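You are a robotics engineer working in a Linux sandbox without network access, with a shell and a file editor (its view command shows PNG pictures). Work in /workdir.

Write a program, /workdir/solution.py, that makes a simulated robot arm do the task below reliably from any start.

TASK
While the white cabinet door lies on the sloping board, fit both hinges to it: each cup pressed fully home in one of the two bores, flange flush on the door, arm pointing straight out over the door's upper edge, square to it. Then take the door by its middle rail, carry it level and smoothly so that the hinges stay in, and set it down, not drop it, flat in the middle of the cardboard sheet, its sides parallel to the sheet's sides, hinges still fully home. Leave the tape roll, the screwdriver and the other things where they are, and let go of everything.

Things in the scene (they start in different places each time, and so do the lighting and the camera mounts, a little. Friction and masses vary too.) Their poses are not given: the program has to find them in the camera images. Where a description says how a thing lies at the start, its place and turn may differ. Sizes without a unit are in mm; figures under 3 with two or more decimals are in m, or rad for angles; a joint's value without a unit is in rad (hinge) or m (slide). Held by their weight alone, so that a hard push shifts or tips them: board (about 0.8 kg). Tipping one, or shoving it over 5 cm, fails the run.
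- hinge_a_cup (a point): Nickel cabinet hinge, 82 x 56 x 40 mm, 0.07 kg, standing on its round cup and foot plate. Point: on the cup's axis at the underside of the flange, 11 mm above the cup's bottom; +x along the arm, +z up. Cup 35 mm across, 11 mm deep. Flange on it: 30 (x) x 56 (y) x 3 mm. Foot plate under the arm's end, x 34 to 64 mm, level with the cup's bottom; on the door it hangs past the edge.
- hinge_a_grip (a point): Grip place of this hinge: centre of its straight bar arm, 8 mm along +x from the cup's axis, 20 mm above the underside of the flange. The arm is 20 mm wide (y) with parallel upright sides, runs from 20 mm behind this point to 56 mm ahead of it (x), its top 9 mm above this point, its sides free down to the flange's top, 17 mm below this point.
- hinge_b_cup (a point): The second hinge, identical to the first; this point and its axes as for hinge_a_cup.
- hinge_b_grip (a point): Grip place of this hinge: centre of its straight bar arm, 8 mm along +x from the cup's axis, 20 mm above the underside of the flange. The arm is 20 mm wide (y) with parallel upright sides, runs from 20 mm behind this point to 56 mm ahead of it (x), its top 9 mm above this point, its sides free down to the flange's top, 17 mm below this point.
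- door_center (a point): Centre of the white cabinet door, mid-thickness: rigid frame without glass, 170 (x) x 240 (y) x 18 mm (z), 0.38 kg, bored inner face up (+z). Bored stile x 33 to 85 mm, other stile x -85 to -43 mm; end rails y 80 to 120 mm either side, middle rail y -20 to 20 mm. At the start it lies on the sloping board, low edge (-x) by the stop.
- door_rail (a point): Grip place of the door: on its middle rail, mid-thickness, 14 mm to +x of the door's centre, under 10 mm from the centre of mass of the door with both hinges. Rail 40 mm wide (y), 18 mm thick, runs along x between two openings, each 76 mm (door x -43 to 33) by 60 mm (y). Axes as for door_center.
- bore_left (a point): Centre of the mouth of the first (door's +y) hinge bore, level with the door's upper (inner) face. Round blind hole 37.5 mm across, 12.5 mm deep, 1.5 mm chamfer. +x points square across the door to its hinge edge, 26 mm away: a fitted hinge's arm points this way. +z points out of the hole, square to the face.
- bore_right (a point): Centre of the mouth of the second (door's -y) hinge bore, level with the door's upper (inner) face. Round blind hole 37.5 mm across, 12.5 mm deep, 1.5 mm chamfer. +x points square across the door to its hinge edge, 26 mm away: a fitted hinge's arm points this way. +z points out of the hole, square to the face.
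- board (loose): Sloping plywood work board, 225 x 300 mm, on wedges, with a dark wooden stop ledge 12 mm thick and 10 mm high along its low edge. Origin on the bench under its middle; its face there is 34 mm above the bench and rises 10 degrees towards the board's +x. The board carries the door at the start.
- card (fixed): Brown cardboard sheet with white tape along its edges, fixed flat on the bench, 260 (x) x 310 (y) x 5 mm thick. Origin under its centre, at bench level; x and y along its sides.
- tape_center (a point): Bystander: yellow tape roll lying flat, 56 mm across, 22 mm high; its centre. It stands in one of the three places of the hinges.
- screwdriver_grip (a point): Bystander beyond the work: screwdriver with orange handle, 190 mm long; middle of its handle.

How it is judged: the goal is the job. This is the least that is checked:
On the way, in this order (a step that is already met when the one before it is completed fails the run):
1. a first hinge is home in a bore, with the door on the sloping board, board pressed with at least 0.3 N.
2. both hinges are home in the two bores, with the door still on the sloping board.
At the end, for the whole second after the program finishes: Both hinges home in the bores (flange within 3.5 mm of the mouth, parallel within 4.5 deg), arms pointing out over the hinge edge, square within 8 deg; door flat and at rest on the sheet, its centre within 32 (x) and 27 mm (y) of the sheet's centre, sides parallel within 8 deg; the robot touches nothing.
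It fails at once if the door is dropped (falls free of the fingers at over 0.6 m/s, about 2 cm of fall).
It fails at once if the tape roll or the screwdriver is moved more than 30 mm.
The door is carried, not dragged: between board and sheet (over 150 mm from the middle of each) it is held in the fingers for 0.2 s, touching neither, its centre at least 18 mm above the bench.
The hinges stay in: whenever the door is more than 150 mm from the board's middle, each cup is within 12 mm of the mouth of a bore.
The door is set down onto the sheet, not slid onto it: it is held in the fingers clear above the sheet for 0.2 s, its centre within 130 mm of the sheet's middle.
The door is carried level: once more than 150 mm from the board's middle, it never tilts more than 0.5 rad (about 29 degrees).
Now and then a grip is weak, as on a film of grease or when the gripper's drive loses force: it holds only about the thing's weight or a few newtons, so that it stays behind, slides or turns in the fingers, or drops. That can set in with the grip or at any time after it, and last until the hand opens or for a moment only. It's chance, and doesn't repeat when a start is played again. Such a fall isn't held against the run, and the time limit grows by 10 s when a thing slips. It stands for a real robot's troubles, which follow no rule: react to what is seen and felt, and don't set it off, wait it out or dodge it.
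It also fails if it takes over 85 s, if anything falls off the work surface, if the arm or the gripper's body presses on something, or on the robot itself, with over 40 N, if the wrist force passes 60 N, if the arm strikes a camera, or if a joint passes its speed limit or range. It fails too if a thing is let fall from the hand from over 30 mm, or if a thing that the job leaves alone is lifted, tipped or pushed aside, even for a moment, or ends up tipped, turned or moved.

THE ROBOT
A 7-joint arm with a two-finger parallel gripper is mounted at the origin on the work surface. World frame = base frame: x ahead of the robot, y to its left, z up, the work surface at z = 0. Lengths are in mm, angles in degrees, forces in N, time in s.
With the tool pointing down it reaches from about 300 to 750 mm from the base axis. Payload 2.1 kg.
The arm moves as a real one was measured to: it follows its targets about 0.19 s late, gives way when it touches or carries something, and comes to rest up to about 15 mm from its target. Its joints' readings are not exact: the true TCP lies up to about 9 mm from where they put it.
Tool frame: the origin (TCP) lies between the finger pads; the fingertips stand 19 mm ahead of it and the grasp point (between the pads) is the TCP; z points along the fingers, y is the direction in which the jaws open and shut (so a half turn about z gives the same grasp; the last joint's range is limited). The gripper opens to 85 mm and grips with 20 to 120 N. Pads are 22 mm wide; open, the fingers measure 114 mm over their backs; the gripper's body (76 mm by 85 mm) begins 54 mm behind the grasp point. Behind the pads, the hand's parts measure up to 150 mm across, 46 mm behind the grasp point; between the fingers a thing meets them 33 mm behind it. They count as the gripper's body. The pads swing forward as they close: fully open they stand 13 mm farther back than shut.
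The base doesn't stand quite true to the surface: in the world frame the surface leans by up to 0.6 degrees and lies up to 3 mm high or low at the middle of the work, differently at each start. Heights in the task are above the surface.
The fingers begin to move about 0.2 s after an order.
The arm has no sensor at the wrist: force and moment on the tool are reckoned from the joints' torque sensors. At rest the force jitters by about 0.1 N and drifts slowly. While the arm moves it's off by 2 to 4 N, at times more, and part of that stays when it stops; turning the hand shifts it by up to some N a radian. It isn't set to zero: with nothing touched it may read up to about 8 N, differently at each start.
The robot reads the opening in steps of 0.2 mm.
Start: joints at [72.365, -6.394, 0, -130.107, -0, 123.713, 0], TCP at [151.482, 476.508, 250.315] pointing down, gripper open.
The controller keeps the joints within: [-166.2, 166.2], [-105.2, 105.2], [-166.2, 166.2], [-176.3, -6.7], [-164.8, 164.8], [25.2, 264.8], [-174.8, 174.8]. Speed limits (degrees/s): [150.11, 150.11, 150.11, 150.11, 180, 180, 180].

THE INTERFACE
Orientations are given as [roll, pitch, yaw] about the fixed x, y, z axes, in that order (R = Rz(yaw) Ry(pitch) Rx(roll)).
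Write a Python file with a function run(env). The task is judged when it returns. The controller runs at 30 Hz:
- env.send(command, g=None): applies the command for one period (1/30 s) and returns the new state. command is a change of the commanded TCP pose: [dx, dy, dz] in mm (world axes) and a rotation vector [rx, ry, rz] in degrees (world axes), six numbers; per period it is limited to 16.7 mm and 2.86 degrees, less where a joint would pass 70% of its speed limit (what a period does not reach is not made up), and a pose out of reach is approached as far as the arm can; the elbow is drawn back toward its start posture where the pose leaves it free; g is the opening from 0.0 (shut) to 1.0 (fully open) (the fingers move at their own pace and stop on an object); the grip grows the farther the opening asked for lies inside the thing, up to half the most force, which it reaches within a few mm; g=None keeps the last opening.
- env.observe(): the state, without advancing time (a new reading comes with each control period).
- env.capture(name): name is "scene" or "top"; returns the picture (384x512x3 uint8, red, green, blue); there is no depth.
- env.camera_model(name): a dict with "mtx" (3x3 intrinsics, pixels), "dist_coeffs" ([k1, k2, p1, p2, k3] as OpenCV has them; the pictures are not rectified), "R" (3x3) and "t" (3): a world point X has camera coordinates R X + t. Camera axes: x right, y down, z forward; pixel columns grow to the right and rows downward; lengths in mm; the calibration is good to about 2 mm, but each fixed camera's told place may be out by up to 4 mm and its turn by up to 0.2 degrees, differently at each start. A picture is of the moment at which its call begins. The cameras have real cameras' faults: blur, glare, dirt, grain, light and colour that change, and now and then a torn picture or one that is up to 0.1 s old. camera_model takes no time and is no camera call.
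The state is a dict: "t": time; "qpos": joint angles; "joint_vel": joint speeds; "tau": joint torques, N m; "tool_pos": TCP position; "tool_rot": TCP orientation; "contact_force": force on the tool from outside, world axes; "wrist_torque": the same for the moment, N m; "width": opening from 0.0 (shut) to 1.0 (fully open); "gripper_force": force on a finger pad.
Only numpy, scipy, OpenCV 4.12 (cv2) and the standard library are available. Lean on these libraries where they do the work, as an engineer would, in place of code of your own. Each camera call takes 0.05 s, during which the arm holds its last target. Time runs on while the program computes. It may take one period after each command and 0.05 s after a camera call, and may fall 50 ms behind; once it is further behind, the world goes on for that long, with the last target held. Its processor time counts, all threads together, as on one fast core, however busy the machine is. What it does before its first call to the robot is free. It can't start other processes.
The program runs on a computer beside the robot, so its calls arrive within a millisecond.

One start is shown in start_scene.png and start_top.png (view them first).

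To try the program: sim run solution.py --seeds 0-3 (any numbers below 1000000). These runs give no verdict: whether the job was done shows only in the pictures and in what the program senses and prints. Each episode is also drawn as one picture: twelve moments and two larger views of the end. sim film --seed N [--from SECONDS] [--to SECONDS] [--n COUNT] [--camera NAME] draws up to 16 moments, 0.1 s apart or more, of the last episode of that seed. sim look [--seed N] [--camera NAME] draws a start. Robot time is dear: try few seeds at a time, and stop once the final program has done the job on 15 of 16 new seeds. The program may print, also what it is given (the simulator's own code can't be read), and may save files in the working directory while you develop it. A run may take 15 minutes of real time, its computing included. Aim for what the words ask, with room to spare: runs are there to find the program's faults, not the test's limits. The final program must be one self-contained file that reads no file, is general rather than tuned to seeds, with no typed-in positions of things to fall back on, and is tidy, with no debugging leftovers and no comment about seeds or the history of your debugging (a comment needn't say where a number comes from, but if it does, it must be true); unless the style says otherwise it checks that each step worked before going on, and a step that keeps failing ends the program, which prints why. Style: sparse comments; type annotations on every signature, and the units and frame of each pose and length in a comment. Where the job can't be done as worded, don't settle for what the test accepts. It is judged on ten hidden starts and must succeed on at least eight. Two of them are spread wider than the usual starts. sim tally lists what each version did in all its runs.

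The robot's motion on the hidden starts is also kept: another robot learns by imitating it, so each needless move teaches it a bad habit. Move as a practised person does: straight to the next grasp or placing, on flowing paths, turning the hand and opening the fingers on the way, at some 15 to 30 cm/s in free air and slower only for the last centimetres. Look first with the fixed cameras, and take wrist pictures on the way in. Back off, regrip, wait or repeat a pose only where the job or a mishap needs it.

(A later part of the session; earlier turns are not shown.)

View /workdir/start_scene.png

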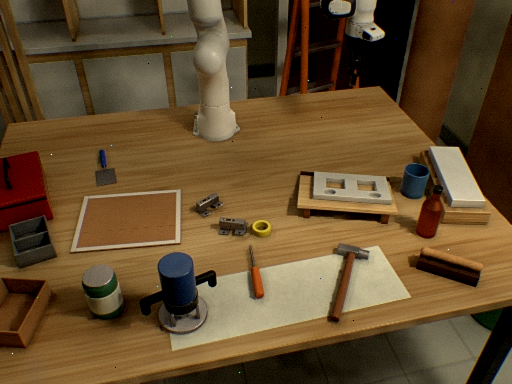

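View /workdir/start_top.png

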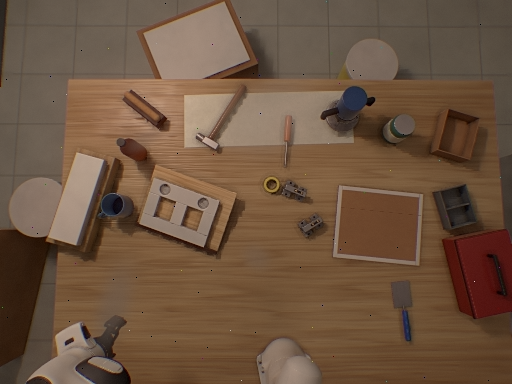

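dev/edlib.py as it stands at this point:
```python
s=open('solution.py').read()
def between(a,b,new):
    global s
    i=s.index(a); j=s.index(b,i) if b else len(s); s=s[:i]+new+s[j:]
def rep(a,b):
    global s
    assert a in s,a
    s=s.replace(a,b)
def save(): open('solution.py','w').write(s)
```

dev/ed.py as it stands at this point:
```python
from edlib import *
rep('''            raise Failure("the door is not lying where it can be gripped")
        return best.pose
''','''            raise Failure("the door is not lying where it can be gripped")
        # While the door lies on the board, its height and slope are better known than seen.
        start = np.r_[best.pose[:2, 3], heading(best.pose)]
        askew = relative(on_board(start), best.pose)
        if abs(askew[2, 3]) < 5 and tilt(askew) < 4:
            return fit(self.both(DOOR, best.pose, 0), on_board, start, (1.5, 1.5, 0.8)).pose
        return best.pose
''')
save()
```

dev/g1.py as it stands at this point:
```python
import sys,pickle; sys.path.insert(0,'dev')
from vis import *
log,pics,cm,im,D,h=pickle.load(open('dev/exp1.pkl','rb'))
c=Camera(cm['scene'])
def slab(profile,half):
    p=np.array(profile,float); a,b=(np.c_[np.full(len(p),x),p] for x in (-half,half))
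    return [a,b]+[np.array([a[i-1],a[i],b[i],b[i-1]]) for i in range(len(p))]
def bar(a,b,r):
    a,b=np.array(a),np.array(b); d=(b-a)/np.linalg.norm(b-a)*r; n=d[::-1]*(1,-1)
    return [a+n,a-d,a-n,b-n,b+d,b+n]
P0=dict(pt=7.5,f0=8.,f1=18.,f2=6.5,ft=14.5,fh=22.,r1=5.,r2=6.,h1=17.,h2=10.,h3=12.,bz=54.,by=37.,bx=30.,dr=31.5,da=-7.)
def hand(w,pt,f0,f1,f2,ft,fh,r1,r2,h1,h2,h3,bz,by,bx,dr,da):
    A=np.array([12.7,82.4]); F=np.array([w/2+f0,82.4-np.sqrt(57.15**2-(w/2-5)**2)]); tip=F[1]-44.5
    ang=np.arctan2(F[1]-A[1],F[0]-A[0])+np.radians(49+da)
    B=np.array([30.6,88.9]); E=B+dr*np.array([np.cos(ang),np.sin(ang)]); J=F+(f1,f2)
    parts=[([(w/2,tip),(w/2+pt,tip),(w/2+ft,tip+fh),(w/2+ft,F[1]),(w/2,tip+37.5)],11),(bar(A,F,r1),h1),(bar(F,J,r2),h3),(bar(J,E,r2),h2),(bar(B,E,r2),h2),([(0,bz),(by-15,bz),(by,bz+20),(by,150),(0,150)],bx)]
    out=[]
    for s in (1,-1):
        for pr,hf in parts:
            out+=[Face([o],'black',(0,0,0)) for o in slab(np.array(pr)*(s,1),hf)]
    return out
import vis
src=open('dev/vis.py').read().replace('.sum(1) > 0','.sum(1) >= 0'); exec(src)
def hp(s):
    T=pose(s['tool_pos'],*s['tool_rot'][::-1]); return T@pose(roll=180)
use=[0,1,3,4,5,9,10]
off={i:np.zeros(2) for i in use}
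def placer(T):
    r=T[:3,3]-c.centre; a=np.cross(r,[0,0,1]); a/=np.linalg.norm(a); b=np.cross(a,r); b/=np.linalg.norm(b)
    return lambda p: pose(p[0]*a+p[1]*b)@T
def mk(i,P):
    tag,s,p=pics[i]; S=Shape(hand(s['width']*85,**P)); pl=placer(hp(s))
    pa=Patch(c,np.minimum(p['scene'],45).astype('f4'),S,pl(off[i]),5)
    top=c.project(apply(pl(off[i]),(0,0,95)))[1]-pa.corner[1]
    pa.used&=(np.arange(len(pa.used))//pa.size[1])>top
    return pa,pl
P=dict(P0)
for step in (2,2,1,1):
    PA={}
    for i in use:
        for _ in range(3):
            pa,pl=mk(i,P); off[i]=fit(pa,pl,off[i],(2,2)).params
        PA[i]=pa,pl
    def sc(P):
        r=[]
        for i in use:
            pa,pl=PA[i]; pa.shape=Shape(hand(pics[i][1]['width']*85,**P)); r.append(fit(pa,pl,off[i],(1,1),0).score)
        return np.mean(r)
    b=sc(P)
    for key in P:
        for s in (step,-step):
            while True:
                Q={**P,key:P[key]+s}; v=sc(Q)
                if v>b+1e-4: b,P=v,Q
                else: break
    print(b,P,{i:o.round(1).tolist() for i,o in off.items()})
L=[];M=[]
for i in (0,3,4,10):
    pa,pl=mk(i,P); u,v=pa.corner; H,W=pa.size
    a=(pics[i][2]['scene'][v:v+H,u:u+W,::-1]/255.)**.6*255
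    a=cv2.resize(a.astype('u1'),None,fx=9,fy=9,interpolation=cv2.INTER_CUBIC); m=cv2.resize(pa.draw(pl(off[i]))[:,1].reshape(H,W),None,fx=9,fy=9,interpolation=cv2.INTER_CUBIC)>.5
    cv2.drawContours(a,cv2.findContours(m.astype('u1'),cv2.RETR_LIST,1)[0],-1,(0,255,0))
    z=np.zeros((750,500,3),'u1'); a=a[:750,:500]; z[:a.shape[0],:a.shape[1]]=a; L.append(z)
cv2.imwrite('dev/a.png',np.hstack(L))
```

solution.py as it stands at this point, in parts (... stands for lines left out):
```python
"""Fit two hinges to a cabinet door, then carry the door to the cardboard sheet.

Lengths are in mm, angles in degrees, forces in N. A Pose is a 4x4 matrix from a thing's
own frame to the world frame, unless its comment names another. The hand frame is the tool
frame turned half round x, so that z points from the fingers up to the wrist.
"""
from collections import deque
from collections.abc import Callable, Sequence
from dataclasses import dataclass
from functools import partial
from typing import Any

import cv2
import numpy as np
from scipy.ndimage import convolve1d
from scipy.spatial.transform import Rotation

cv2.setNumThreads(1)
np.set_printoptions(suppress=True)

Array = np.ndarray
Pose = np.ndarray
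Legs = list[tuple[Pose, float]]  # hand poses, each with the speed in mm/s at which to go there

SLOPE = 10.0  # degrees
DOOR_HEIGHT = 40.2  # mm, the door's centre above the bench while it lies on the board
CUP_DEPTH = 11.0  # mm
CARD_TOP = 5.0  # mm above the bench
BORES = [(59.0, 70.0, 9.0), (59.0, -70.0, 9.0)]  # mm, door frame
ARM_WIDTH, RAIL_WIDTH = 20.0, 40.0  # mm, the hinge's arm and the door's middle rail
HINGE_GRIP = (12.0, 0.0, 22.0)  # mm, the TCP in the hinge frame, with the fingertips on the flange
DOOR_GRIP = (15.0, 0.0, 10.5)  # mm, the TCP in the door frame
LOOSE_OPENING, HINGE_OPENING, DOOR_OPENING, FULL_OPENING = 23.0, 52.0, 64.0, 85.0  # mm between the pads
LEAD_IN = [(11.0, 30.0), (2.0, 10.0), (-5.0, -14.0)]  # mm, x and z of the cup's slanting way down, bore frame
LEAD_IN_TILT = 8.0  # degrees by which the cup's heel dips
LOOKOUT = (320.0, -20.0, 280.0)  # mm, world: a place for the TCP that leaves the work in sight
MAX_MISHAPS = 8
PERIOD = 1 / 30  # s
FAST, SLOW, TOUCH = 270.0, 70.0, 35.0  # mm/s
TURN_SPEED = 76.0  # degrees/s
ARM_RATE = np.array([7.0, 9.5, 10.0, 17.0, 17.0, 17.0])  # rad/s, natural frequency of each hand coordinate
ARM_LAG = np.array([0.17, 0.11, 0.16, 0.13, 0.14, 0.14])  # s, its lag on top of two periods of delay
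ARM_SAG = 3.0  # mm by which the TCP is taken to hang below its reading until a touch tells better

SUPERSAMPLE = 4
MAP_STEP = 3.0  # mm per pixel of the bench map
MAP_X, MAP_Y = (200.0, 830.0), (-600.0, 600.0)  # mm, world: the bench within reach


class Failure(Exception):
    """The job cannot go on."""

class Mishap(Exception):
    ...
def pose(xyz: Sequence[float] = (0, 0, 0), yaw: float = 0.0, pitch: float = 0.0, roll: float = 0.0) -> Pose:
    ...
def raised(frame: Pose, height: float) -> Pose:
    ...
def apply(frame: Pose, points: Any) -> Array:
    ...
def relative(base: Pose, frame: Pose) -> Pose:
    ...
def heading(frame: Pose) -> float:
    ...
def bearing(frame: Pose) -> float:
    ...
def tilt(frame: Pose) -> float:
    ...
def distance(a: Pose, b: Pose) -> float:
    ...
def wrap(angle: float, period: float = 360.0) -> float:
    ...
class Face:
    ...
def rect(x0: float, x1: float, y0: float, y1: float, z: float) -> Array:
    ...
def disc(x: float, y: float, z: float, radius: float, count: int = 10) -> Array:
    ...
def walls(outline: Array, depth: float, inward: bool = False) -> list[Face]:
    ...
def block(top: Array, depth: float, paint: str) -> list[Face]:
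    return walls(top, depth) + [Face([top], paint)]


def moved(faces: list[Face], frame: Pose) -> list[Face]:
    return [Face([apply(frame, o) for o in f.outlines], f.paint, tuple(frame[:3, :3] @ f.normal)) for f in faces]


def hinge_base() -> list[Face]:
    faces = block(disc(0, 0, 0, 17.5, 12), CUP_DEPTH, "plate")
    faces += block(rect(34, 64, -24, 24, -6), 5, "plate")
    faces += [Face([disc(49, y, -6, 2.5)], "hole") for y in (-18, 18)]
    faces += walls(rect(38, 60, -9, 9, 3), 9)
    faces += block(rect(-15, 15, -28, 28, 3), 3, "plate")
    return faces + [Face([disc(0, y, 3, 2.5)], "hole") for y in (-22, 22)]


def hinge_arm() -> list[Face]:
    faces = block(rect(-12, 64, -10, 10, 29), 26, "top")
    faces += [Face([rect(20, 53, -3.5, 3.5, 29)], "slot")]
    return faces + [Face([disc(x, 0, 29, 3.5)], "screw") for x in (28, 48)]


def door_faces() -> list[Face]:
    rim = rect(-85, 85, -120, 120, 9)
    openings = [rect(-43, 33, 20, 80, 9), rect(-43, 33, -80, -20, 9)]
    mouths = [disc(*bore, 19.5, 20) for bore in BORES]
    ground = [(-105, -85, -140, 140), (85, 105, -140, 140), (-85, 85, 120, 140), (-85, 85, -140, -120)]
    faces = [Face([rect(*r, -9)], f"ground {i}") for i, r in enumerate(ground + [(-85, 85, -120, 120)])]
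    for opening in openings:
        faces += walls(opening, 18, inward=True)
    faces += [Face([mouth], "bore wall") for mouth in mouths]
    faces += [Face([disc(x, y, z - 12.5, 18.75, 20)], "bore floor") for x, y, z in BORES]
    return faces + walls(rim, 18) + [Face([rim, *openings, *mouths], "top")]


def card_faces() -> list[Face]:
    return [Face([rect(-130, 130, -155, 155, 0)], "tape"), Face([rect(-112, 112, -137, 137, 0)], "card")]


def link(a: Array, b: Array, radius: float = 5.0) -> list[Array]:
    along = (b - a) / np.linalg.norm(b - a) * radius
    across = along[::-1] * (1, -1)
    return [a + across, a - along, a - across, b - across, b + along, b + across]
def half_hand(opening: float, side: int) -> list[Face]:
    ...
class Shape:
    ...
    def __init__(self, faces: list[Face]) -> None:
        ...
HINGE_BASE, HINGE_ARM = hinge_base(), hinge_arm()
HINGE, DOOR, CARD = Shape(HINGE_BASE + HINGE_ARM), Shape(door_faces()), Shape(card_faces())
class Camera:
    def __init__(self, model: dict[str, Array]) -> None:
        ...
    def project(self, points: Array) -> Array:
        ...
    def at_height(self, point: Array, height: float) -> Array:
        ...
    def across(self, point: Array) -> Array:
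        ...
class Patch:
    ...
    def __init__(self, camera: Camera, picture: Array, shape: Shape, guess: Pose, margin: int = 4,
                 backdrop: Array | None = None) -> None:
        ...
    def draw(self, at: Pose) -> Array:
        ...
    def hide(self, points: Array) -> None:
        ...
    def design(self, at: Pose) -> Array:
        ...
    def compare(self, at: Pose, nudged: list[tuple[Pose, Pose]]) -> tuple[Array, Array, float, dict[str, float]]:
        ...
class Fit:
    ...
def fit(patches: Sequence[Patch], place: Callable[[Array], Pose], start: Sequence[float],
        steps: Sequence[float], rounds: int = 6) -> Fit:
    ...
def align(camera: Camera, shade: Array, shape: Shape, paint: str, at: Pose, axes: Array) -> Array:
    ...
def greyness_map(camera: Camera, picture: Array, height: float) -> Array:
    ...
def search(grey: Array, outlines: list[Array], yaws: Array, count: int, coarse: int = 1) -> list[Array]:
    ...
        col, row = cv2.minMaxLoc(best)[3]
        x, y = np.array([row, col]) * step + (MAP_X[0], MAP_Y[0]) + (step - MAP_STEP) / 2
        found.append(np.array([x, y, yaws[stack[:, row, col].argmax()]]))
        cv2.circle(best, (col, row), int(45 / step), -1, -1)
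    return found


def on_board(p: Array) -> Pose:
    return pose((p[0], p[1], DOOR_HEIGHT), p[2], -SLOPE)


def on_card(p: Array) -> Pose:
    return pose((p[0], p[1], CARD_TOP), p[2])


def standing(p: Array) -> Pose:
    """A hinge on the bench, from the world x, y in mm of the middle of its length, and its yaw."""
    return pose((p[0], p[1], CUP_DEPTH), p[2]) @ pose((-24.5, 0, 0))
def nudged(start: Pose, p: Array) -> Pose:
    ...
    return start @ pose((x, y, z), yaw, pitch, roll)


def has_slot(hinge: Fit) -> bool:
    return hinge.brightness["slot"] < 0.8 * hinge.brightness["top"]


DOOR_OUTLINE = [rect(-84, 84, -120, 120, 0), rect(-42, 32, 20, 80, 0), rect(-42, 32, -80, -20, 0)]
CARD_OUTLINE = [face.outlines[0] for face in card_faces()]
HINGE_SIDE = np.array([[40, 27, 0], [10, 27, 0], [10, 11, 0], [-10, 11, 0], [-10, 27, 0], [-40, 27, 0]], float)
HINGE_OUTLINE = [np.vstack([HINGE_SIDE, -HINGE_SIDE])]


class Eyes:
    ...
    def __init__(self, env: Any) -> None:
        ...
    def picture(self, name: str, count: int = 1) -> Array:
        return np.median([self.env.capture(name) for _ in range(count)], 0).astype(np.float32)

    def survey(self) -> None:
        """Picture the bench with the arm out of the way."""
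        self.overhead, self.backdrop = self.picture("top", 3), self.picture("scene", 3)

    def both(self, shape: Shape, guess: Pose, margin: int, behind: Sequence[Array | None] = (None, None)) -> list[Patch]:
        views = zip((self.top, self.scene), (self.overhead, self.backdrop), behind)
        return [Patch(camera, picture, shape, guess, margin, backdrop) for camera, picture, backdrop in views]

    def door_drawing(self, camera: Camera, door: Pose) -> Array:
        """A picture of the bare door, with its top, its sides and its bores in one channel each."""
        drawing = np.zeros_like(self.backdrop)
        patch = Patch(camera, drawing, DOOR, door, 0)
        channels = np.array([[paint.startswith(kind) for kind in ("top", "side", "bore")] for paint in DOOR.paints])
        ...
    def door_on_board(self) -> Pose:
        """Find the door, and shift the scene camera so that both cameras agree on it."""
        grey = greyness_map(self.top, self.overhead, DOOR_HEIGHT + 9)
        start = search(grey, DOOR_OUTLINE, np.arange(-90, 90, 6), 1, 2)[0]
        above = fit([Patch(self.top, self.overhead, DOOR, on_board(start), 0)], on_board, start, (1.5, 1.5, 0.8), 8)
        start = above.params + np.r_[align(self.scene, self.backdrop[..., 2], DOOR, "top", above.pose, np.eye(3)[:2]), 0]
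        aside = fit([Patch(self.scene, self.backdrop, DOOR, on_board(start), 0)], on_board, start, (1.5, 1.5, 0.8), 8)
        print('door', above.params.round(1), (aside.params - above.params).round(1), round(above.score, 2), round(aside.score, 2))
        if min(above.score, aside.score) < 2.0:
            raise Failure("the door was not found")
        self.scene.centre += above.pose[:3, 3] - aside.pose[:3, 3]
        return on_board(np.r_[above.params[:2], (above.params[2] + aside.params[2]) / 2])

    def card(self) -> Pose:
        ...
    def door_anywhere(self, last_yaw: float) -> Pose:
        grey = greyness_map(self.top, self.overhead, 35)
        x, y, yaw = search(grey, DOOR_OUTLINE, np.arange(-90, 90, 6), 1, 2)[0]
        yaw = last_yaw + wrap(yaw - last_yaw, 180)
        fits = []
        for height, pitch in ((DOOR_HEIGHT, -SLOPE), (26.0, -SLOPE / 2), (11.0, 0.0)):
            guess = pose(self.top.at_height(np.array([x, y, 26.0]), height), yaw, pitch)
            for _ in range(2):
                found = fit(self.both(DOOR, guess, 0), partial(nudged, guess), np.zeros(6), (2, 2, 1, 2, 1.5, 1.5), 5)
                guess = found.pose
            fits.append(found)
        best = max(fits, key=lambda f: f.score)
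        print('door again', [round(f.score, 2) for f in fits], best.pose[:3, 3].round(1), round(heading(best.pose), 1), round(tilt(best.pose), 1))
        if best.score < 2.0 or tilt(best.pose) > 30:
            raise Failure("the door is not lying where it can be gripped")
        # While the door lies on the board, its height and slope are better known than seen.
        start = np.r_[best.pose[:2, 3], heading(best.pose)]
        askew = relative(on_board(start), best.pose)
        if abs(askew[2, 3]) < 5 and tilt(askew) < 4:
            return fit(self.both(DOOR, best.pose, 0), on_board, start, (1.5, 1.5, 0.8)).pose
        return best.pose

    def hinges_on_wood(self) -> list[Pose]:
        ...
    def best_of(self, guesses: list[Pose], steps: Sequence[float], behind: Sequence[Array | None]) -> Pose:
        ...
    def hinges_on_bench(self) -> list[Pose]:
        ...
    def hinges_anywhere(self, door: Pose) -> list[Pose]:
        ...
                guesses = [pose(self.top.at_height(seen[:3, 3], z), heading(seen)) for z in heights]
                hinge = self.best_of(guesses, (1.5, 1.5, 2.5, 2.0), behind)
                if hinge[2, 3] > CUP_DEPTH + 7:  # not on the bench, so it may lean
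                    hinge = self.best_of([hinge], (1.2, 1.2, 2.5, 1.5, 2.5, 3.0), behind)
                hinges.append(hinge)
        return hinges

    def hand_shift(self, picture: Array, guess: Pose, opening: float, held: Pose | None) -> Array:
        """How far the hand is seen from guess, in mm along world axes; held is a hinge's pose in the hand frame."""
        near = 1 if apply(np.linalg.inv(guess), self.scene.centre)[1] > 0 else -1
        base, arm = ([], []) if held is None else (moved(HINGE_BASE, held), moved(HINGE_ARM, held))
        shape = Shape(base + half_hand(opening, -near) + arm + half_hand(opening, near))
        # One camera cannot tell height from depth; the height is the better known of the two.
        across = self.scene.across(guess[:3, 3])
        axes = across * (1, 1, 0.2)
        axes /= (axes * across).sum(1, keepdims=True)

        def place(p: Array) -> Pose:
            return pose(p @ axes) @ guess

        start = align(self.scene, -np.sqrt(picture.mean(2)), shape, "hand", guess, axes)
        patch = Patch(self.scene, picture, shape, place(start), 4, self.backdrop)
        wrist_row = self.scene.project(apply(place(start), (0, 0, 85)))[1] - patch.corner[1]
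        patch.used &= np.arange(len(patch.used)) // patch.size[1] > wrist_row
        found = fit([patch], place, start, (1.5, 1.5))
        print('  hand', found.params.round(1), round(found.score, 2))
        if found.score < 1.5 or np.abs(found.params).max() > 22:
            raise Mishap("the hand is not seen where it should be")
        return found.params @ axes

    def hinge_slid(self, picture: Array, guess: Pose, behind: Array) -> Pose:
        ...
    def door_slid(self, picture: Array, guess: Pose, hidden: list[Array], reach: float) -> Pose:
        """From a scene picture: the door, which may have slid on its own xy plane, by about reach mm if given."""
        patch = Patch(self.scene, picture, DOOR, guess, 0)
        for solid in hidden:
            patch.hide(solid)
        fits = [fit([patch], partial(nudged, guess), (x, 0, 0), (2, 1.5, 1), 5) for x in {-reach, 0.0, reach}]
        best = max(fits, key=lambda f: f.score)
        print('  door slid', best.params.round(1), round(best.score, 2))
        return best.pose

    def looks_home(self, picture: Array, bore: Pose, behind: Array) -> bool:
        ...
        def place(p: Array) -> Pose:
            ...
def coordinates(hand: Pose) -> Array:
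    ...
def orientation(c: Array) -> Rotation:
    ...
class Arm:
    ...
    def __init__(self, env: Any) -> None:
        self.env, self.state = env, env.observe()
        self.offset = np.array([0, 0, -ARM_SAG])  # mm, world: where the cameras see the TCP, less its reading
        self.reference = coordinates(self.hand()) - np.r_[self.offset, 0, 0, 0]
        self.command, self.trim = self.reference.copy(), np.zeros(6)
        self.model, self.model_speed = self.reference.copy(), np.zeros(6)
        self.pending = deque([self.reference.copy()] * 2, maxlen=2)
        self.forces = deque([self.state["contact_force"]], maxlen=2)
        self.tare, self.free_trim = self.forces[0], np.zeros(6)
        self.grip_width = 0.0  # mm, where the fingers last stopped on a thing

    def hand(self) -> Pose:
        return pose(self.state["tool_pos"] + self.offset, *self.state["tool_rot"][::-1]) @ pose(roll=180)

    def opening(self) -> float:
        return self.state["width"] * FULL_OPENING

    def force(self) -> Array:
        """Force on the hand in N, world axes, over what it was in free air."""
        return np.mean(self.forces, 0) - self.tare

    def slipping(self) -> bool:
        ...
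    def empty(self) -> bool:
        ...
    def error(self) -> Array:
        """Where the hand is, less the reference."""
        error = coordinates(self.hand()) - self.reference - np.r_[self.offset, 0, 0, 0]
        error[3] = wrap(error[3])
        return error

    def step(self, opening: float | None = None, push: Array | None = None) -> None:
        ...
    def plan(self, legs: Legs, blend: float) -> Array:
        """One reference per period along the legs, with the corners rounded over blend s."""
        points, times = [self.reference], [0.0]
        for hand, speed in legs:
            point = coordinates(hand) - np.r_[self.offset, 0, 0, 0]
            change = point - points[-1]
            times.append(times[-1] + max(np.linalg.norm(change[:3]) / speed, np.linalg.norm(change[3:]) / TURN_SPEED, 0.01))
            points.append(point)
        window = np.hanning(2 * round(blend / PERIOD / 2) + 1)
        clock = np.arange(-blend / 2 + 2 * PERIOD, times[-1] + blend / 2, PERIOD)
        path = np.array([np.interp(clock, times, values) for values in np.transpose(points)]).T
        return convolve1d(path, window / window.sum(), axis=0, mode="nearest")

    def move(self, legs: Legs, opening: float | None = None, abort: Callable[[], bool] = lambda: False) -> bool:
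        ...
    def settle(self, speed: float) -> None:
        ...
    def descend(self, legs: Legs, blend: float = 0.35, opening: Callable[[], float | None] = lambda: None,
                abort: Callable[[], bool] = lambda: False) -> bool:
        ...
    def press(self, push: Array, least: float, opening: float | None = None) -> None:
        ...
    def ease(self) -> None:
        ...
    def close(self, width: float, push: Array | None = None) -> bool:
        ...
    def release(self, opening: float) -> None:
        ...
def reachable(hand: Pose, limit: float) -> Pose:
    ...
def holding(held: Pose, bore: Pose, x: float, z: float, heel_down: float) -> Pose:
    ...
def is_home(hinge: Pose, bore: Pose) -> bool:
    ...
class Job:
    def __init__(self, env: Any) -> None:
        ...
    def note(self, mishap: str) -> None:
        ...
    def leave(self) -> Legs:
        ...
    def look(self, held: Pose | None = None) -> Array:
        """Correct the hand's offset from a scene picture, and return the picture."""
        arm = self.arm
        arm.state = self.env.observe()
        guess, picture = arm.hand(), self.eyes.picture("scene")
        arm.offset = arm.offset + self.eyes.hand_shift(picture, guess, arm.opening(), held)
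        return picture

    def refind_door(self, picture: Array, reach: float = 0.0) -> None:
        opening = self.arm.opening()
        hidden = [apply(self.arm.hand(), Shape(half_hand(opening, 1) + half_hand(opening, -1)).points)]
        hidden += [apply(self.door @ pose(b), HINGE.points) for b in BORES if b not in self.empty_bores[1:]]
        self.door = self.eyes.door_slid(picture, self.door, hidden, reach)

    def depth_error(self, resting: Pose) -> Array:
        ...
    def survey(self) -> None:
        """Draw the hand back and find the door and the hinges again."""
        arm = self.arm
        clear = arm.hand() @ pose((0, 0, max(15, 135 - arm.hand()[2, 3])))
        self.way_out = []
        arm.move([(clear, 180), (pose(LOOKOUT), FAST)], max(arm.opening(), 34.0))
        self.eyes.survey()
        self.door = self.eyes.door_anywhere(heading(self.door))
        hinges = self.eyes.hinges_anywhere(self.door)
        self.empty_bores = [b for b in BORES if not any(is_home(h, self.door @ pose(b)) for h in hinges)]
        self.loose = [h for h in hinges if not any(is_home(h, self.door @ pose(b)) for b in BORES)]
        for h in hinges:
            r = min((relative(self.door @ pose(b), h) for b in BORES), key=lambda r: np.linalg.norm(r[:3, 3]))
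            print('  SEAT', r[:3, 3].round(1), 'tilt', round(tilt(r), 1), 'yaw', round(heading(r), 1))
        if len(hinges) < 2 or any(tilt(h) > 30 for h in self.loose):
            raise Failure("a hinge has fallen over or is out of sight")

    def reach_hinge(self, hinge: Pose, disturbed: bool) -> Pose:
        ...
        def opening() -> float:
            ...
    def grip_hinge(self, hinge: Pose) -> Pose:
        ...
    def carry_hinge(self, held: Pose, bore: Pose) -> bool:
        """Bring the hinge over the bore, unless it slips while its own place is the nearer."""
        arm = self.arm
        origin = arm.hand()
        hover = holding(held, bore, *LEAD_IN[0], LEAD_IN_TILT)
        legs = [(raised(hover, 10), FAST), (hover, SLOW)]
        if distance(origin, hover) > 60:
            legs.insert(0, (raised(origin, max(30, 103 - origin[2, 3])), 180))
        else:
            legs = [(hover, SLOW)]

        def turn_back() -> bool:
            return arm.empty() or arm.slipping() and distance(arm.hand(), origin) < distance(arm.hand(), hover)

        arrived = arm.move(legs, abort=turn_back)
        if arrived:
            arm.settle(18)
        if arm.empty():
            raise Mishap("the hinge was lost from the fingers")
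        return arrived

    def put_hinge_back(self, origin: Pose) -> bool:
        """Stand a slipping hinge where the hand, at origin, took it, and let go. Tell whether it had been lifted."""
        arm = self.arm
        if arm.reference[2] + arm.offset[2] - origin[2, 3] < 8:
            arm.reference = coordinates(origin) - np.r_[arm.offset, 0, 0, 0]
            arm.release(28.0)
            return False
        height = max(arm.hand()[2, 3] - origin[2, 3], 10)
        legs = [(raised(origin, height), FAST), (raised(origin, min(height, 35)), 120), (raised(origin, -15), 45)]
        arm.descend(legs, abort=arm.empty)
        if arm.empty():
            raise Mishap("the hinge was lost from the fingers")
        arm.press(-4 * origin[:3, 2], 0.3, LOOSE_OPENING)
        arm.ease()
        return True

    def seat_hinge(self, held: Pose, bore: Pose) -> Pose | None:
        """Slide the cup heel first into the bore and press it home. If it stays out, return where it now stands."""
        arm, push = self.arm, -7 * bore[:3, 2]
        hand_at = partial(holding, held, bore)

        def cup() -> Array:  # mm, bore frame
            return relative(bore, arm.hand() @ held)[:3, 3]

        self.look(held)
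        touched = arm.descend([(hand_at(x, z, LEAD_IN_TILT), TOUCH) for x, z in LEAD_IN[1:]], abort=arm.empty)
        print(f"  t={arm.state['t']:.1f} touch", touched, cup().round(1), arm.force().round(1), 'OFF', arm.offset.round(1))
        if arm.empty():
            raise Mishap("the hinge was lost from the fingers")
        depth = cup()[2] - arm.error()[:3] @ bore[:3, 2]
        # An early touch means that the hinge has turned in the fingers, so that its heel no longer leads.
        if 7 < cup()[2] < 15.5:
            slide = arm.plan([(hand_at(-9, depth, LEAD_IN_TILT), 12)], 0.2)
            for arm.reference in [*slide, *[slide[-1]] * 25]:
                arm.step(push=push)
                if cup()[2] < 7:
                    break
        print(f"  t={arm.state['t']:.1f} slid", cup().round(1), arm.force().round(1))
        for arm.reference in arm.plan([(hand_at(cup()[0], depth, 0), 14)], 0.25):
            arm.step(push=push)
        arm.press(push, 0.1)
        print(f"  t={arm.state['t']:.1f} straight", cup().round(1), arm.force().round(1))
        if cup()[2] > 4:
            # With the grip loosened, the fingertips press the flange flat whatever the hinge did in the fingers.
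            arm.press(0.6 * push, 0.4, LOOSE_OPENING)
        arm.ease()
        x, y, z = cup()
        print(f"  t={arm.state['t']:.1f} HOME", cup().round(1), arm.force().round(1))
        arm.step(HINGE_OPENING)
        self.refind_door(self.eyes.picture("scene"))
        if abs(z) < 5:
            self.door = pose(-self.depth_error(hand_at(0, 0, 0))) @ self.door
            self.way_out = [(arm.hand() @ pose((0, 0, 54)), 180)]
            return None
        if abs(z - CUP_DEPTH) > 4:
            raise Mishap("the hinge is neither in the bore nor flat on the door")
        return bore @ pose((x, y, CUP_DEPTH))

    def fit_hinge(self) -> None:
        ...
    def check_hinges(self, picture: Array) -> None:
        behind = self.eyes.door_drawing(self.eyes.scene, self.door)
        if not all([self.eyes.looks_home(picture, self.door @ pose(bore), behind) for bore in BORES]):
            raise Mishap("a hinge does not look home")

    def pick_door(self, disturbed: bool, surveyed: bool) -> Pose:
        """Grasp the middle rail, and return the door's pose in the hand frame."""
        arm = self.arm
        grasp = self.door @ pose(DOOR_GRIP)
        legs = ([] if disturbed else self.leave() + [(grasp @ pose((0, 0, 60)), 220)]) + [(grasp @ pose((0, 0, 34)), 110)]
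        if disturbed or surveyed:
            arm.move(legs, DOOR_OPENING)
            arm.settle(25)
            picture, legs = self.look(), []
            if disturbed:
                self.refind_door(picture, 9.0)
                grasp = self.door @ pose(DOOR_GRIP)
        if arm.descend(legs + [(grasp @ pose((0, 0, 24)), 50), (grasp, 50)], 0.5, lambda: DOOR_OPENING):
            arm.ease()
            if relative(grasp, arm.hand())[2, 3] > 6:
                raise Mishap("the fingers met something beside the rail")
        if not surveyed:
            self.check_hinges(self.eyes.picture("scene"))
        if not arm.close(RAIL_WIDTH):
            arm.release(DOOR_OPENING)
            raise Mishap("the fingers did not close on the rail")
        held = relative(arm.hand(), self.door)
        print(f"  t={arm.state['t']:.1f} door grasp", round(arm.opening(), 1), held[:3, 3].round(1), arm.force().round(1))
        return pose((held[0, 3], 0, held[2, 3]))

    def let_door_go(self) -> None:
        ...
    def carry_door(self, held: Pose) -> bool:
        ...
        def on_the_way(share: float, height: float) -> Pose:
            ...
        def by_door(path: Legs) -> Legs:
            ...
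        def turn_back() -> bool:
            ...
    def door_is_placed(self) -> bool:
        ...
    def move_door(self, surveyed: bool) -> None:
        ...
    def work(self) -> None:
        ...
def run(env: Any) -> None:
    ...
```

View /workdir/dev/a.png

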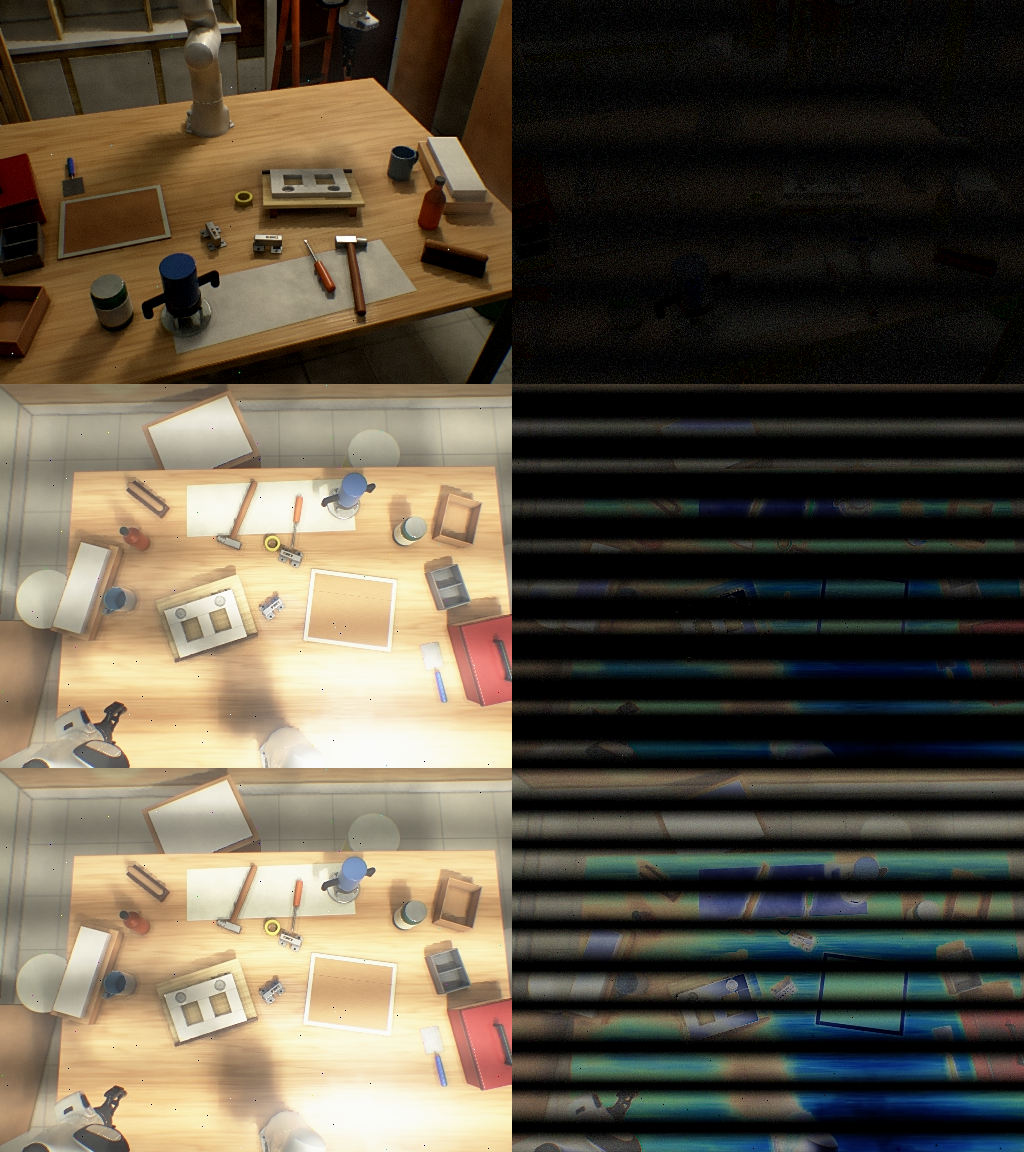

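```bash
cd /workdir && cp solution.py dev/solution_debug.py && cat > dev/ed.py <<'EOF'
import re, edlib
from edlib import *
rep('''        for h in hinges:
            r = min((relative(self.door @ pose(b), h) for b in BORES), key=lambda r: np.linalg.norm(r[:3, 3]))
''','')
rep("np.set_printoptions(suppress=True)\n","")
keep=('{mishap}','Done:','Stopped:')
edlib.s=''.join(l for l in edlib.s.splitlines(True) if 'print(' not in l or any(k in l for k in keep))
rep("        touched = arm.descend([(hand_at","        arm.descend([(hand_at")
rep('''    def hand_shift(self, picture: Array, guess: Pose, opening: float, held: Pose | None) -> Array:
        """How far the hand is seen from guess, in mm along world axes; held is a hinge's pose in the hand frame."""''',
'''    def hand_shift(self, picture: Array, guess: Pose, opening: float, held: Pose | None) -> Array | None:
        """How far the hand is seen from guess, in mm along world axes; held is a hinge's pose in the hand frame."""''')
rep('''        if found.score < 1.5 or np.abs(found.params).max() > 22:
            raise Mishap("the hand is not seen where it should be")
        return found.params @ axes
''','''        return found.params @ axes if found.score > 1.5 and np.abs(found.params).max() < 22 else None
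''')
rep('''        arm.state = self.env.observe()
        guess, picture = arm.hand(), self.eyes.picture("scene")
        arm.offset = arm.offset + self.eyes.hand_shift(picture, guess, arm.opening(), held)
        return picture
''','''        for _ in range(3):
            arm.state = self.env.observe()
            picture = self.eyes.picture("scene")
            shift = self.eyes.hand_shift(picture, arm.hand(), arm.opening(), held)
            if shift is not None:
                arm.offset = arm.offset + shift
                return picture
        self.note("the hand is not seen: going on by touch")
        return picture
''')
rep('''        hidden += [apply(self.door @ pose(b), HINGE.points) for b in BORES if b not in self.empty_bores[1:]]
''','''        filled = [b for b in BORES if b not in self.empty_bores[1:]]  # counting the bore being worked on
        hidden += [apply(self.door @ pose(b), HINGE.points) for b in filled]
''')
rep('''Lengths are in mm, angles in degrees, forces in N. A Pose is a 4x4 matrix from a thing's
own frame to the world frame, unless its comment names another. The hand frame is the tool
frame turned half round x, so that z points from the fingers up to the wrist.
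''','''Lengths are in mm, angles in degrees, forces in N. A Pose is a 4x4 matrix from a thing's
own frame to the world frame, unless its comment names another; one called held leads to the
hand frame. That is the tool frame turned half round x, so that z points up to the wrist.
The hinge, bore and door frames are the task's hinge cup, bore and door centre frames.
''')
rep("SUPERSAMPLE = 4\n","SUPERSAMPLE = 4  # drawing cells along a pixel's side\n")
rep('''def hinge_base() -> list[Face]:
''','''def hinge_base() -> list[Face]:
    """Cup, foot plate and flange, in mm in the hinge frame."""
''')
rep('''def hinge_arm() -> list[Face]:
''','''def hinge_arm() -> list[Face]:
    """The bar arm, in mm in the hinge frame."""
''')
rep('''def door_faces() -> list[Face]:
''','''def door_faces() -> list[Face]:
    """The door and the ground round it, in mm in the door frame."""
''')
rep('''def card_faces() -> list[Face]:
''','''def card_faces() -> list[Face]:
    """In mm from the middle of the sheet's upper face."""
''')
rep('''def on_board(p: Array) -> Pose:
''','''def on_board(p: Array) -> Pose:
    """The door on the sloping board, from its world x, y in mm and its yaw."""
''')
rep('''def on_card(p: Array) -> Pose:
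''','''def sheet(p: Array) -> Pose:
    """The sheet's upper face, from its world x, y in mm and its yaw."""
''')
edlib.s=edlib.s.replace("on_card","sheet")
rep("DOOR_OUTLINE = [","# Silhouettes from above, in mm from each thing's middle.\nDOOR_OUTLINE = [")
rep('''        self.reference = coordinates(self.hand()) - np.r_[self.offset, 0, 0, 0]
''','''        self.reference = self.reading(self.hand())
''')
rep('''    def opening(self) -> float:
        return self.state''','''    def reading(self, hand: Pose) -> Array:
        """The coordinates that the arm reports when the hand is at this pose."""
        return coordinates(hand) - np.r_[self.offset, 0, 0, 0]

    def opening(self) -> float:
        return self.state''')
rep("coordinates(self.hand()) - self.reference - np.r_[self.offset, 0, 0, 0]","self.reading(self.hand()) - self.reference")
rep('''            point = coordinates(hand) - np.r_[self.offset, 0, 0, 0]
            change = point - points[-1]
            times.append(times[-1] + max(np.linalg.norm(change[:3]) / speed, np.linalg.norm(change[3:]) / TURN_SPEED, 0.01))
            points.append(point)
''','''            points.append(self.reading(hand))
            travel, turn = np.linalg.norm((points[-1] - points[-2]).reshape(2, 3), axis=1)
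            times.append(times[-1] + max(travel / speed, turn / TURN_SPEED, 0.01))
''')
rep("coordinates(origin) - np.r_[arm.offset, 0, 0, 0]","arm.reading(origin)")
rep('''        if distance(origin, hover) > 60:
            legs.insert(0, (raised(origin, max(30, 103 - origin[2, 3])), 180))
        else:
            legs = [(hover, SLOW)]
''','''        if distance(origin, hover) > 60:
            legs = [(raised(origin, max(30, 103 - origin[2, 3])), 180), (raised(hover, 10), FAST), *legs]
''')
rep("        legs = [(raised(hover, 10), FAST), (hover, SLOW)]\n","        legs = [(hover, SLOW)]\n")
rep('''        legs = ([] if disturbed else self.leave() + [(grasp @ pose((0, 0, 60)), 220)]) + [(grasp @ pose((0, 0, 34)), 110)]
''','''        legs = [] if disturbed else self.leave() + [(grasp @ pose((0, 0, 60)), 220)]
        legs.append((grasp @ pose((0, 0, 34)), 110))
''')
rep('''    def both(self, shape: Shape, guess: Pose, margin: int, behind: Sequence[Array | None] = (None, None)) -> list[Patch]:
        views = zip((self.top, self.scene), (self.overhead, self.backdrop), behind)
        return [Patch(camera, picture, shape, guess, margin, backdrop) for camera, picture, backdrop in views]
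''','''    def door_views(self, guess: Pose) -> list[Patch]:
        return [Patch(self.top, self.overhead, DOOR, guess, 0), Patch(self.scene, self.backdrop, DOOR, guess, 0)]
''')
rep("self.both(DOOR, guess, 0)","self.door_views(guess)")
rep("self.both(DOOR, best.pose, 0)","self.door_views(best.pose)")
rep('''        start = above.params + np.r_[align(self.scene, self.backdrop[..., 2], DOOR, "top", above.pose, np.eye(3)[:2]), 0]
''','''        shift = align(self.scene, self.backdrop[..., 2], DOOR, "top", above.pose, np.eye(3)[:2])
        start = above.params + np.r_[shift, 0]
''')
rep("if not all([self.eyes.looks_home(picture, self.door @ pose(bore), behind) for bore in BORES]):","if not all(self.eyes.looks_home(picture, self.door @ pose(bore), behind) for bore in BORES):")
rep("for x in {-reach, 0.0, reach}]\n        best = max(fits, key=lambda f: f.score)\n        return best.pose","for x in {-reach, 0.0, reach}]\n        return max(fits, key=lambda f: f.score).pose")
save()
EOF
python dev/ed.py; awk 'length>120{print FILENAME": "FNR": "length}' solution.py; grep -n "print\|seed" solution.py; python - <<'EOF'
import ast,re
src=open('/workdir/solution.py').read(); t=ast.parse(src)
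for n in ast.walk(t):
    if isinstance(n,ast.FunctionDef):
        if n.returns is None or any(a.annotation is None and a.arg!='self' for a in n.args.args): print('unannotated',n.name)
        if len(re.findall(r'\b'+n.name+r'\b',src))<2: print('unused',n.name)
        st={x.id for x in ast.walk(n) if isinstance(x,ast.Name) and isinstance(x.ctx,ast.Store)}|{a.arg for a in n.args.args}
        ld={x.id for x in ast.walk(n) if isinstance(x,ast.Name) and isinstance(x.ctx,ast.Load)}
        if st-ld-{'_','self'}: print(n.name,st-ld-{'_','self'})
for n in t.body:
    if isinstance(n,(ast.Assign,ast.ImportFrom)):
        for x in ast.walk(n):
            nm=x.id if isinstance(x,ast.Name) else x.name if isinstance(x,ast.alias) else None
            if nm and len(re.findall(r'\b'+nm+r'\b',src))<2: print('unused',nm)
EOF
wc -l solution.py; sed -n '/^class Job/,$p' solution.py
```

```text
774:        print(f"{self.arm.state['t']:.1f} s: {mishap}")
1064:        print("Done: both hinges are home and the door lies on the sheet.")
1066:        print(f"Stopped: {failure}")
unused run
1066 solution.py
class Job:
    def __init__(self, env: Any) -> None:
        self.env, self.eyes = env, Eyes(env)
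        self.door, self.card = self.eyes.door_on_board(), self.eyes.card()
        self.loose, self.empty_bores = self.eyes.hinges_on_bench(), list(BORES)
        if len(self.loose) < 2:
            raise Failure("the two hinges were not found")
        self.arm = Arm(env)
        self.way_out: Legs = []  # takes the fingers clear of what they last let go
        self.mishaps = 0

    def note(self, mishap: str) -> None:
        print(f"{self.arm.state['t']:.1f} s: {mishap}")
        self.mishaps += 1
        if self.mishaps > MAX_MISHAPS:
            raise Failure(f"too many things went wrong, the last being: {mishap}")

    def leave(self) -> Legs:
        legs, self.way_out = self.way_out, []
        return legs

    def look(self, held: Pose | None = None) -> Array:
        """Correct the hand's offset from a scene picture, and return the picture."""
        arm = self.arm
        for _ in range(3):
            arm.state = self.env.observe()
            picture = self.eyes.picture("scene")
            shift = self.eyes.hand_shift(picture, arm.hand(), arm.opening(), held)
            if shift is not None:
                arm.offset = arm.offset + shift
                return picture
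        self.note("the hand is not seen: going on by touch")
        return picture

    def refind_door(self, picture: Array, reach: float = 0.0) -> None:
        opening = self.arm.opening()
        hidden = [apply(self.arm.hand(), Shape(half_hand(opening, 1) + half_hand(opening, -1)).points)]
        filled = [b for b in BORES if b not in self.empty_bores[1:]]  # counting the bore being worked on
        hidden += [apply(self.door @ pose(b), HINGE.points) for b in filled]
        self.door = self.eyes.door_slid(picture, self.door, hidden, reach)

    def depth_error(self, resting: Pose) -> Array:
        """For a hand that rests on the xy plane of this pose: the shift along the scene camera's line of sight,
        in mm along world axes, that puts it there. It is the part of the hand's offset that pictures miss."""
        hand = self.arm.hand()
        sight = hand[:3, 3] - self.eyes.scene.centre
        return -sight * relative(resting, hand)[2, 3] / (sight @ resting[:3, 2])

    def survey(self) -> None:
        """Draw the hand back and find the door and the hinges again."""
        arm = self.arm
        clear = arm.hand() @ pose((0, 0, max(15, 135 - arm.hand()[2, 3])))
        self.way_out = []
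        arm.move([(clear, 180), (pose(LOOKOUT), FAST)], max(arm.opening(), 34.0))
        self.eyes.survey()
        self.door = self.eyes.door_anywhere(heading(self.door))
        hinges = self.eyes.hinges_anywhere(self.door)
        self.empty_bores = [b for b in BORES if not any(is_home(h, self.door @ pose(b)) for h in hinges)]
        self.loose = [h for h in hinges if not any(is_home(h, self.door @ pose(b)) for b in BORES)]
        if len(hinges) < 2 or any(tilt(h) > 30 for h in self.loose):
            raise Failure("a hinge has fallen over or is out of sight")

    def reach_hinge(self, hinge: Pose, disturbed: bool) -> Pose:
        """Lower the fingertips onto a hinge's flange, astride its arm, and return the hinge's pose."""
        arm = self.arm
        hover = reachable(hinge @ pose(HINGE_GRIP), 163) @ pose((0, 0, 44))
        above = hover.copy()
        above[2, 3] = max(112, hover[2, 3] + 20)
        arm.move(([] if disturbed else self.leave() + [(above, FAST)]) + [(hover, 120)], HINGE_OPENING)
        arm.settle(25)
        picture = self.look()
        if disturbed:
            hinge = self.eyes.hinge_slid(picture, hinge, self.eyes.door_drawing(self.eyes.scene, self.door))
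        grasp = hinge @ pose(HINGE_GRIP)
        wanted = arm.state["qpos"][6] - wrap(heading(grasp) - heading(arm.hand()))
        grasp = grasp @ pose(yaw=wanted - np.clip(wanted, -172, 172))

        def opening() -> float:
            return HINGE_OPENING if relative(grasp, arm.hand())[2, 3] > 22 else 34.0

        legs = [(grasp @ pose((0, 0, z)), speed) for z, speed in ((34, 50), (12, 50), (-20, TOUCH))]
        touched = arm.descend(legs, opening=opening)
        if not touched or abs(relative(grasp, arm.hand())[2, 3]) > 12:
            arm.ease()
            raise Mishap("the fingertips missed the hinge's flange")
        return hinge

    def grip_hinge(self, hinge: Pose) -> Pose:
        """Close on the hinge with the fingertips resting on its flange, and return its pose in the hand frame."""
        arm = self.arm
        landed, push = arm.hand(), -4.5 * hinge[:3, 2]
        gripped = arm.close(ARM_WIDTH, push)
        arm.press(push, 0)
        arm.ease()
        if not gripped:
            arm.release(HINGE_OPENING)
            raise Mishap("the fingers did not close on the hinge's arm")
        shift = self.depth_error(hinge @ pose(HINGE_GRIP))
        arm.offset = arm.offset + shift
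        along = relative(pose(shift) @ landed, hinge)[0, 3]
        return pose((along, 0, -HINGE_GRIP[2]))

    def carry_hinge(self, held: Pose, bore: Pose) -> bool:
        """Bring the hinge over the bore, unless it slips while its own place is the nearer."""
        arm = self.arm
        origin = arm.hand()
        hover = holding(held, bore, *LEAD_IN[0], LEAD_IN_TILT)
        legs = [(hover, SLOW)]
        if distance(origin, hover) > 60:
            legs = [(raised(origin, max(30, 103 - origin[2, 3])), 180), (raised(hover, 10), FAST), *legs]

        def turn_back() -> bool:
            return arm.empty() or arm.slipping() and distance(arm.hand(), origin) < distance(arm.hand(), hover)

        arrived = arm.move(legs, abort=turn_back)
        if arrived:
            arm.settle(18)
        if arm.empty():
            raise Mishap("the hinge was lost from the fingers")
        return arrived

    def put_hinge_back(self, origin: Pose) -> bool:
        """Stand a slipping hinge where the hand, at origin, took it, and let go. Tell whether it had been lifted."""
        arm = self.arm
        if arm.reference[2] + arm.offset[2] - origin[2, 3] < 8:
            arm.reference = arm.reading(origin)
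            arm.release(28.0)
            return False
        height = max(arm.hand()[2, 3] - origin[2, 3], 10)
        legs = [(raised(origin, height), FAST), (raised(origin, min(height, 35)), 120), (raised(origin, -15), 45)]
        arm.descend(legs, abort=arm.empty)
        if arm.empty():
            raise Mishap("the hinge was lost from the fingers")
        arm.press(-4 * origin[:3, 2], 0.3, LOOSE_OPENING)
        arm.ease()
        return True

    def seat_hinge(self, held: Pose, bore: Pose) -> Pose | None:
        """Slide the cup heel first into the bore and press it home. If it stays out, return where it now stands."""
        arm, push = self.arm, -7 * bore[:3, 2]
        hand_at = partial(holding, held, bore)

        def cup() -> Array:  # mm, bore frame
            return relative(bore, arm.hand() @ held)[:3, 3]

        self.look(held)
        arm.descend([(hand_at(x, z, LEAD_IN_TILT), TOUCH) for x, z in LEAD_IN[1:]], abort=arm.empty)
        if arm.empty():
            raise Mishap("the hinge was lost from the fingers")
        depth = cup()[2] - arm.error()[:3] @ bore[:3, 2]
        # An early touch means that the hinge has turned in the fingers, so that its heel no longer leads.
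        if 7 < cup()[2] < 15.5:
            slide = arm.plan([(hand_at(-9, depth, LEAD_IN_TILT), 12)], 0.2)
            for arm.reference in [*slide, *[slide[-1]] * 25]:
                arm.step(push=push)
                if cup()[2] < 7:
                    break
        for arm.reference in arm.plan([(hand_at(cup()[0], depth, 0), 14)], 0.25):
            arm.step(push=push)
        arm.press(push, 0.1)
        if cup()[2] > 4:
            # With the grip loosened, the fingertips press the flange flat whatever the hinge did in the fingers.
            arm.press(0.6 * push, 0.4, LOOSE_OPENING)
        arm.ease()
        x, y, z = cup()
        arm.step(HINGE_OPENING)
        self.refind_door(self.eyes.picture("scene"))
        if abs(z) < 5:
            self.door = pose(-self.depth_error(hand_at(0, 0, 0))) @ self.door
            self.way_out = [(arm.hand() @ pose((0, 0, 54)), 180)]
            return None
        if abs(z - CUP_DEPTH) > 4:
            raise Mishap("the hinge is neither in the bore nor flat on the door")
        return bore @ pose((x, y, CUP_DEPTH))

    def fit_hinge(self) -> None:
        arm = self.arm
        self.loose.sort(key=lambda h: distance(h, arm.hand()))
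        # The far bore comes first, so that the other hinge need not pass over this one.
        self.empty_bores.sort(key=lambda b: -distance(self.door @ pose(b), self.loose[-1]))
        hinge = self.reach_hinge(self.loose[0], disturbed=False)
        while True:
            held, bore = self.grip_hinge(hinge), self.door @ pose(self.empty_bores[0])
            origin = arm.hand()
            if not self.carry_hinge(held, bore):
                self.note("the hinge slips: gripping it anew")
                hinge = origin @ held
                if self.put_hinge_back(origin):
                    hinge = self.reach_hinge(hinge, disturbed=True)
            elif (stray := self.seat_hinge(held, bore)) is not None:
                self.note("the cup stayed out of the bore")
                hinge = self.reach_hinge(stray, disturbed=True)
            else:
                del self.loose[0], self.empty_bores[0]
                return

    def check_hinges(self, picture: Array) -> None:
        behind = self.eyes.door_drawing(self.eyes.scene, self.door)
        if not all(self.eyes.looks_home(picture, self.door @ pose(bore), behind) for bore in BORES):
            raise Mishap("a hinge does not look home")

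    def pick_door(self, disturbed: bool, surveyed: bool) -> Pose:
        """Grasp the middle rail, and return the door's pose in the hand frame."""
        arm = self.arm
        grasp = self.door @ pose(DOOR_GRIP)
        legs = [] if disturbed else self.leave() + [(grasp @ pose((0, 0, 60)), 220)]
        legs.append((grasp @ pose((0, 0, 34)), 110))
        if disturbed or surveyed:
            arm.move(legs, DOOR_OPENING)
            arm.settle(25)
            picture, legs = self.look(), []
            if disturbed:
                self.refind_door(picture, 9.0)
                grasp = self.door @ pose(DOOR_GRIP)
        if arm.descend(legs + [(grasp @ pose((0, 0, 24)), 50), (grasp, 50)], 0.5, lambda: DOOR_OPENING):
            arm.ease()
            if relative(grasp, arm.hand())[2, 3] > 6:
                raise Mishap("the fingers met something beside the rail")
        if not surveyed:
            self.check_hinges(self.eyes.picture("scene"))
        if not arm.close(RAIL_WIDTH):
            arm.release(DOOR_OPENING)
            raise Mishap("the fingers did not close on the rail")
        held = relative(arm.hand(), self.door)
        return pose((held[0, 3], 0, held[2, 3]))

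    def let_door_go(self) -> None:
        arm = self.arm
        if arm.empty():
            raise Mishap("the door was lost from the fingers")
        # A door that has turned in the fingers lands on one edge, and a firmer push lays it flat.
        force, time = (18.0, 0.8) if arm.slipping() else (7.0, 0.1)
        arm.press(np.array([0, 0, -force]), time)
        arm.free_trim[2] += 5  # mm that made up for the door's weight
        arm.ease()
        arm.release(DOOR_OPENING)

    def carry_door(self, held: Pose) -> bool:
        """Carry the door to the sheet and set it down. If it slips at the outset, put it back instead."""
        arm, start = self.arm, self.door
        yaw = heading(start) + wrap(heading(self.card) - heading(start), 180)
        goal, origin = pose((*self.card[:2, 3], CARD_TOP + 9), yaw), arm.hand()
        # Most of the hand's offset comes from the arm, and so swings round with it.
        drift = apply(pose(yaw=bearing(goal) - bearing(start)), arm.offset) - arm.offset

        def on_the_way(share: float, height: float) -> Pose:
            x, y = start[:2, 3] + share * (goal[:2, 3] - start[:2, 3])
            return pose((x, y, height), heading(start) + share * (yaw - heading(start)))

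        def by_door(path: Legs) -> Legs:
            return [(door @ np.linalg.inv(held), speed) for door, speed in path]

        def turn_back() -> bool:
            return arm.empty() or arm.slipping() and distance(arm.hand(), origin) < min(90, distance(start, goal) / 3)

        height = max(start[2, 3] + 48, 60)
        path = [(raised(start, 28), 90), (on_the_way(0.06, height), 110), (on_the_way(0.55, height - 4), 230),
                *((raised(pose(-drift) @ goal, z), speed) for z, speed in ((45, 230), (22, SLOW), (-25, TOUCH)))]
        if arm.descend(by_door(path), 0.7, abort=turn_back):
            self.door = goal
        elif turn_back():
            self.door = start @ pose((4, 0, 0))
            up = float(np.clip(arm.hand()[2, 3] - origin[2, 3], 0, 30))
            arm.descend(by_door([(raised(self.door, up), 150), (raised(self.door, -15), 45)]), abort=arm.empty)
        self.let_door_go()
        return self.door is goal

    def door_is_placed(self) -> bool:
        on_sheet = relative(self.card, self.door)
        centred = np.abs(on_sheet[:2, 3]).max() < 18 and abs(wrap(heading(on_sheet), 180)) < 5
        return centred and tilt(on_sheet) < 4

    def move_door(self, surveyed: bool) -> None:
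        disturbed = False
        while not self.carry_door(self.pick_door(disturbed, surveyed)):
            self.note("the door slips: put back to be gripped anew")
            disturbed = True
        self.arm.move([(raised(self.arm.hand(), 80), 180)])
        picture = self.eyes.picture("scene")
        self.refind_door(picture, 9.0)
        self.check_hinges(picture)
        if not self.door_is_placed():
            raise Mishap("the door does not look centred on the sheet")

    def work(self) -> None:
        surveyed = False
        while self.loose or not self.door_is_placed():
            try:
                if self.loose:
                    self.fit_hinge()
                else:
                    self.move_door(surveyed)
                surveyed = False
            except Mishap as mishap:
                self.note(str(mishap))
                self.survey()
                surveyed = True


def run(env: Any) -> None:
    try:
        Job(env).work()
        print("Done: both hinges are home and the door lies on the sheet.")
    except Failure as failure:
        print(f"Stopped: {failure}")
```

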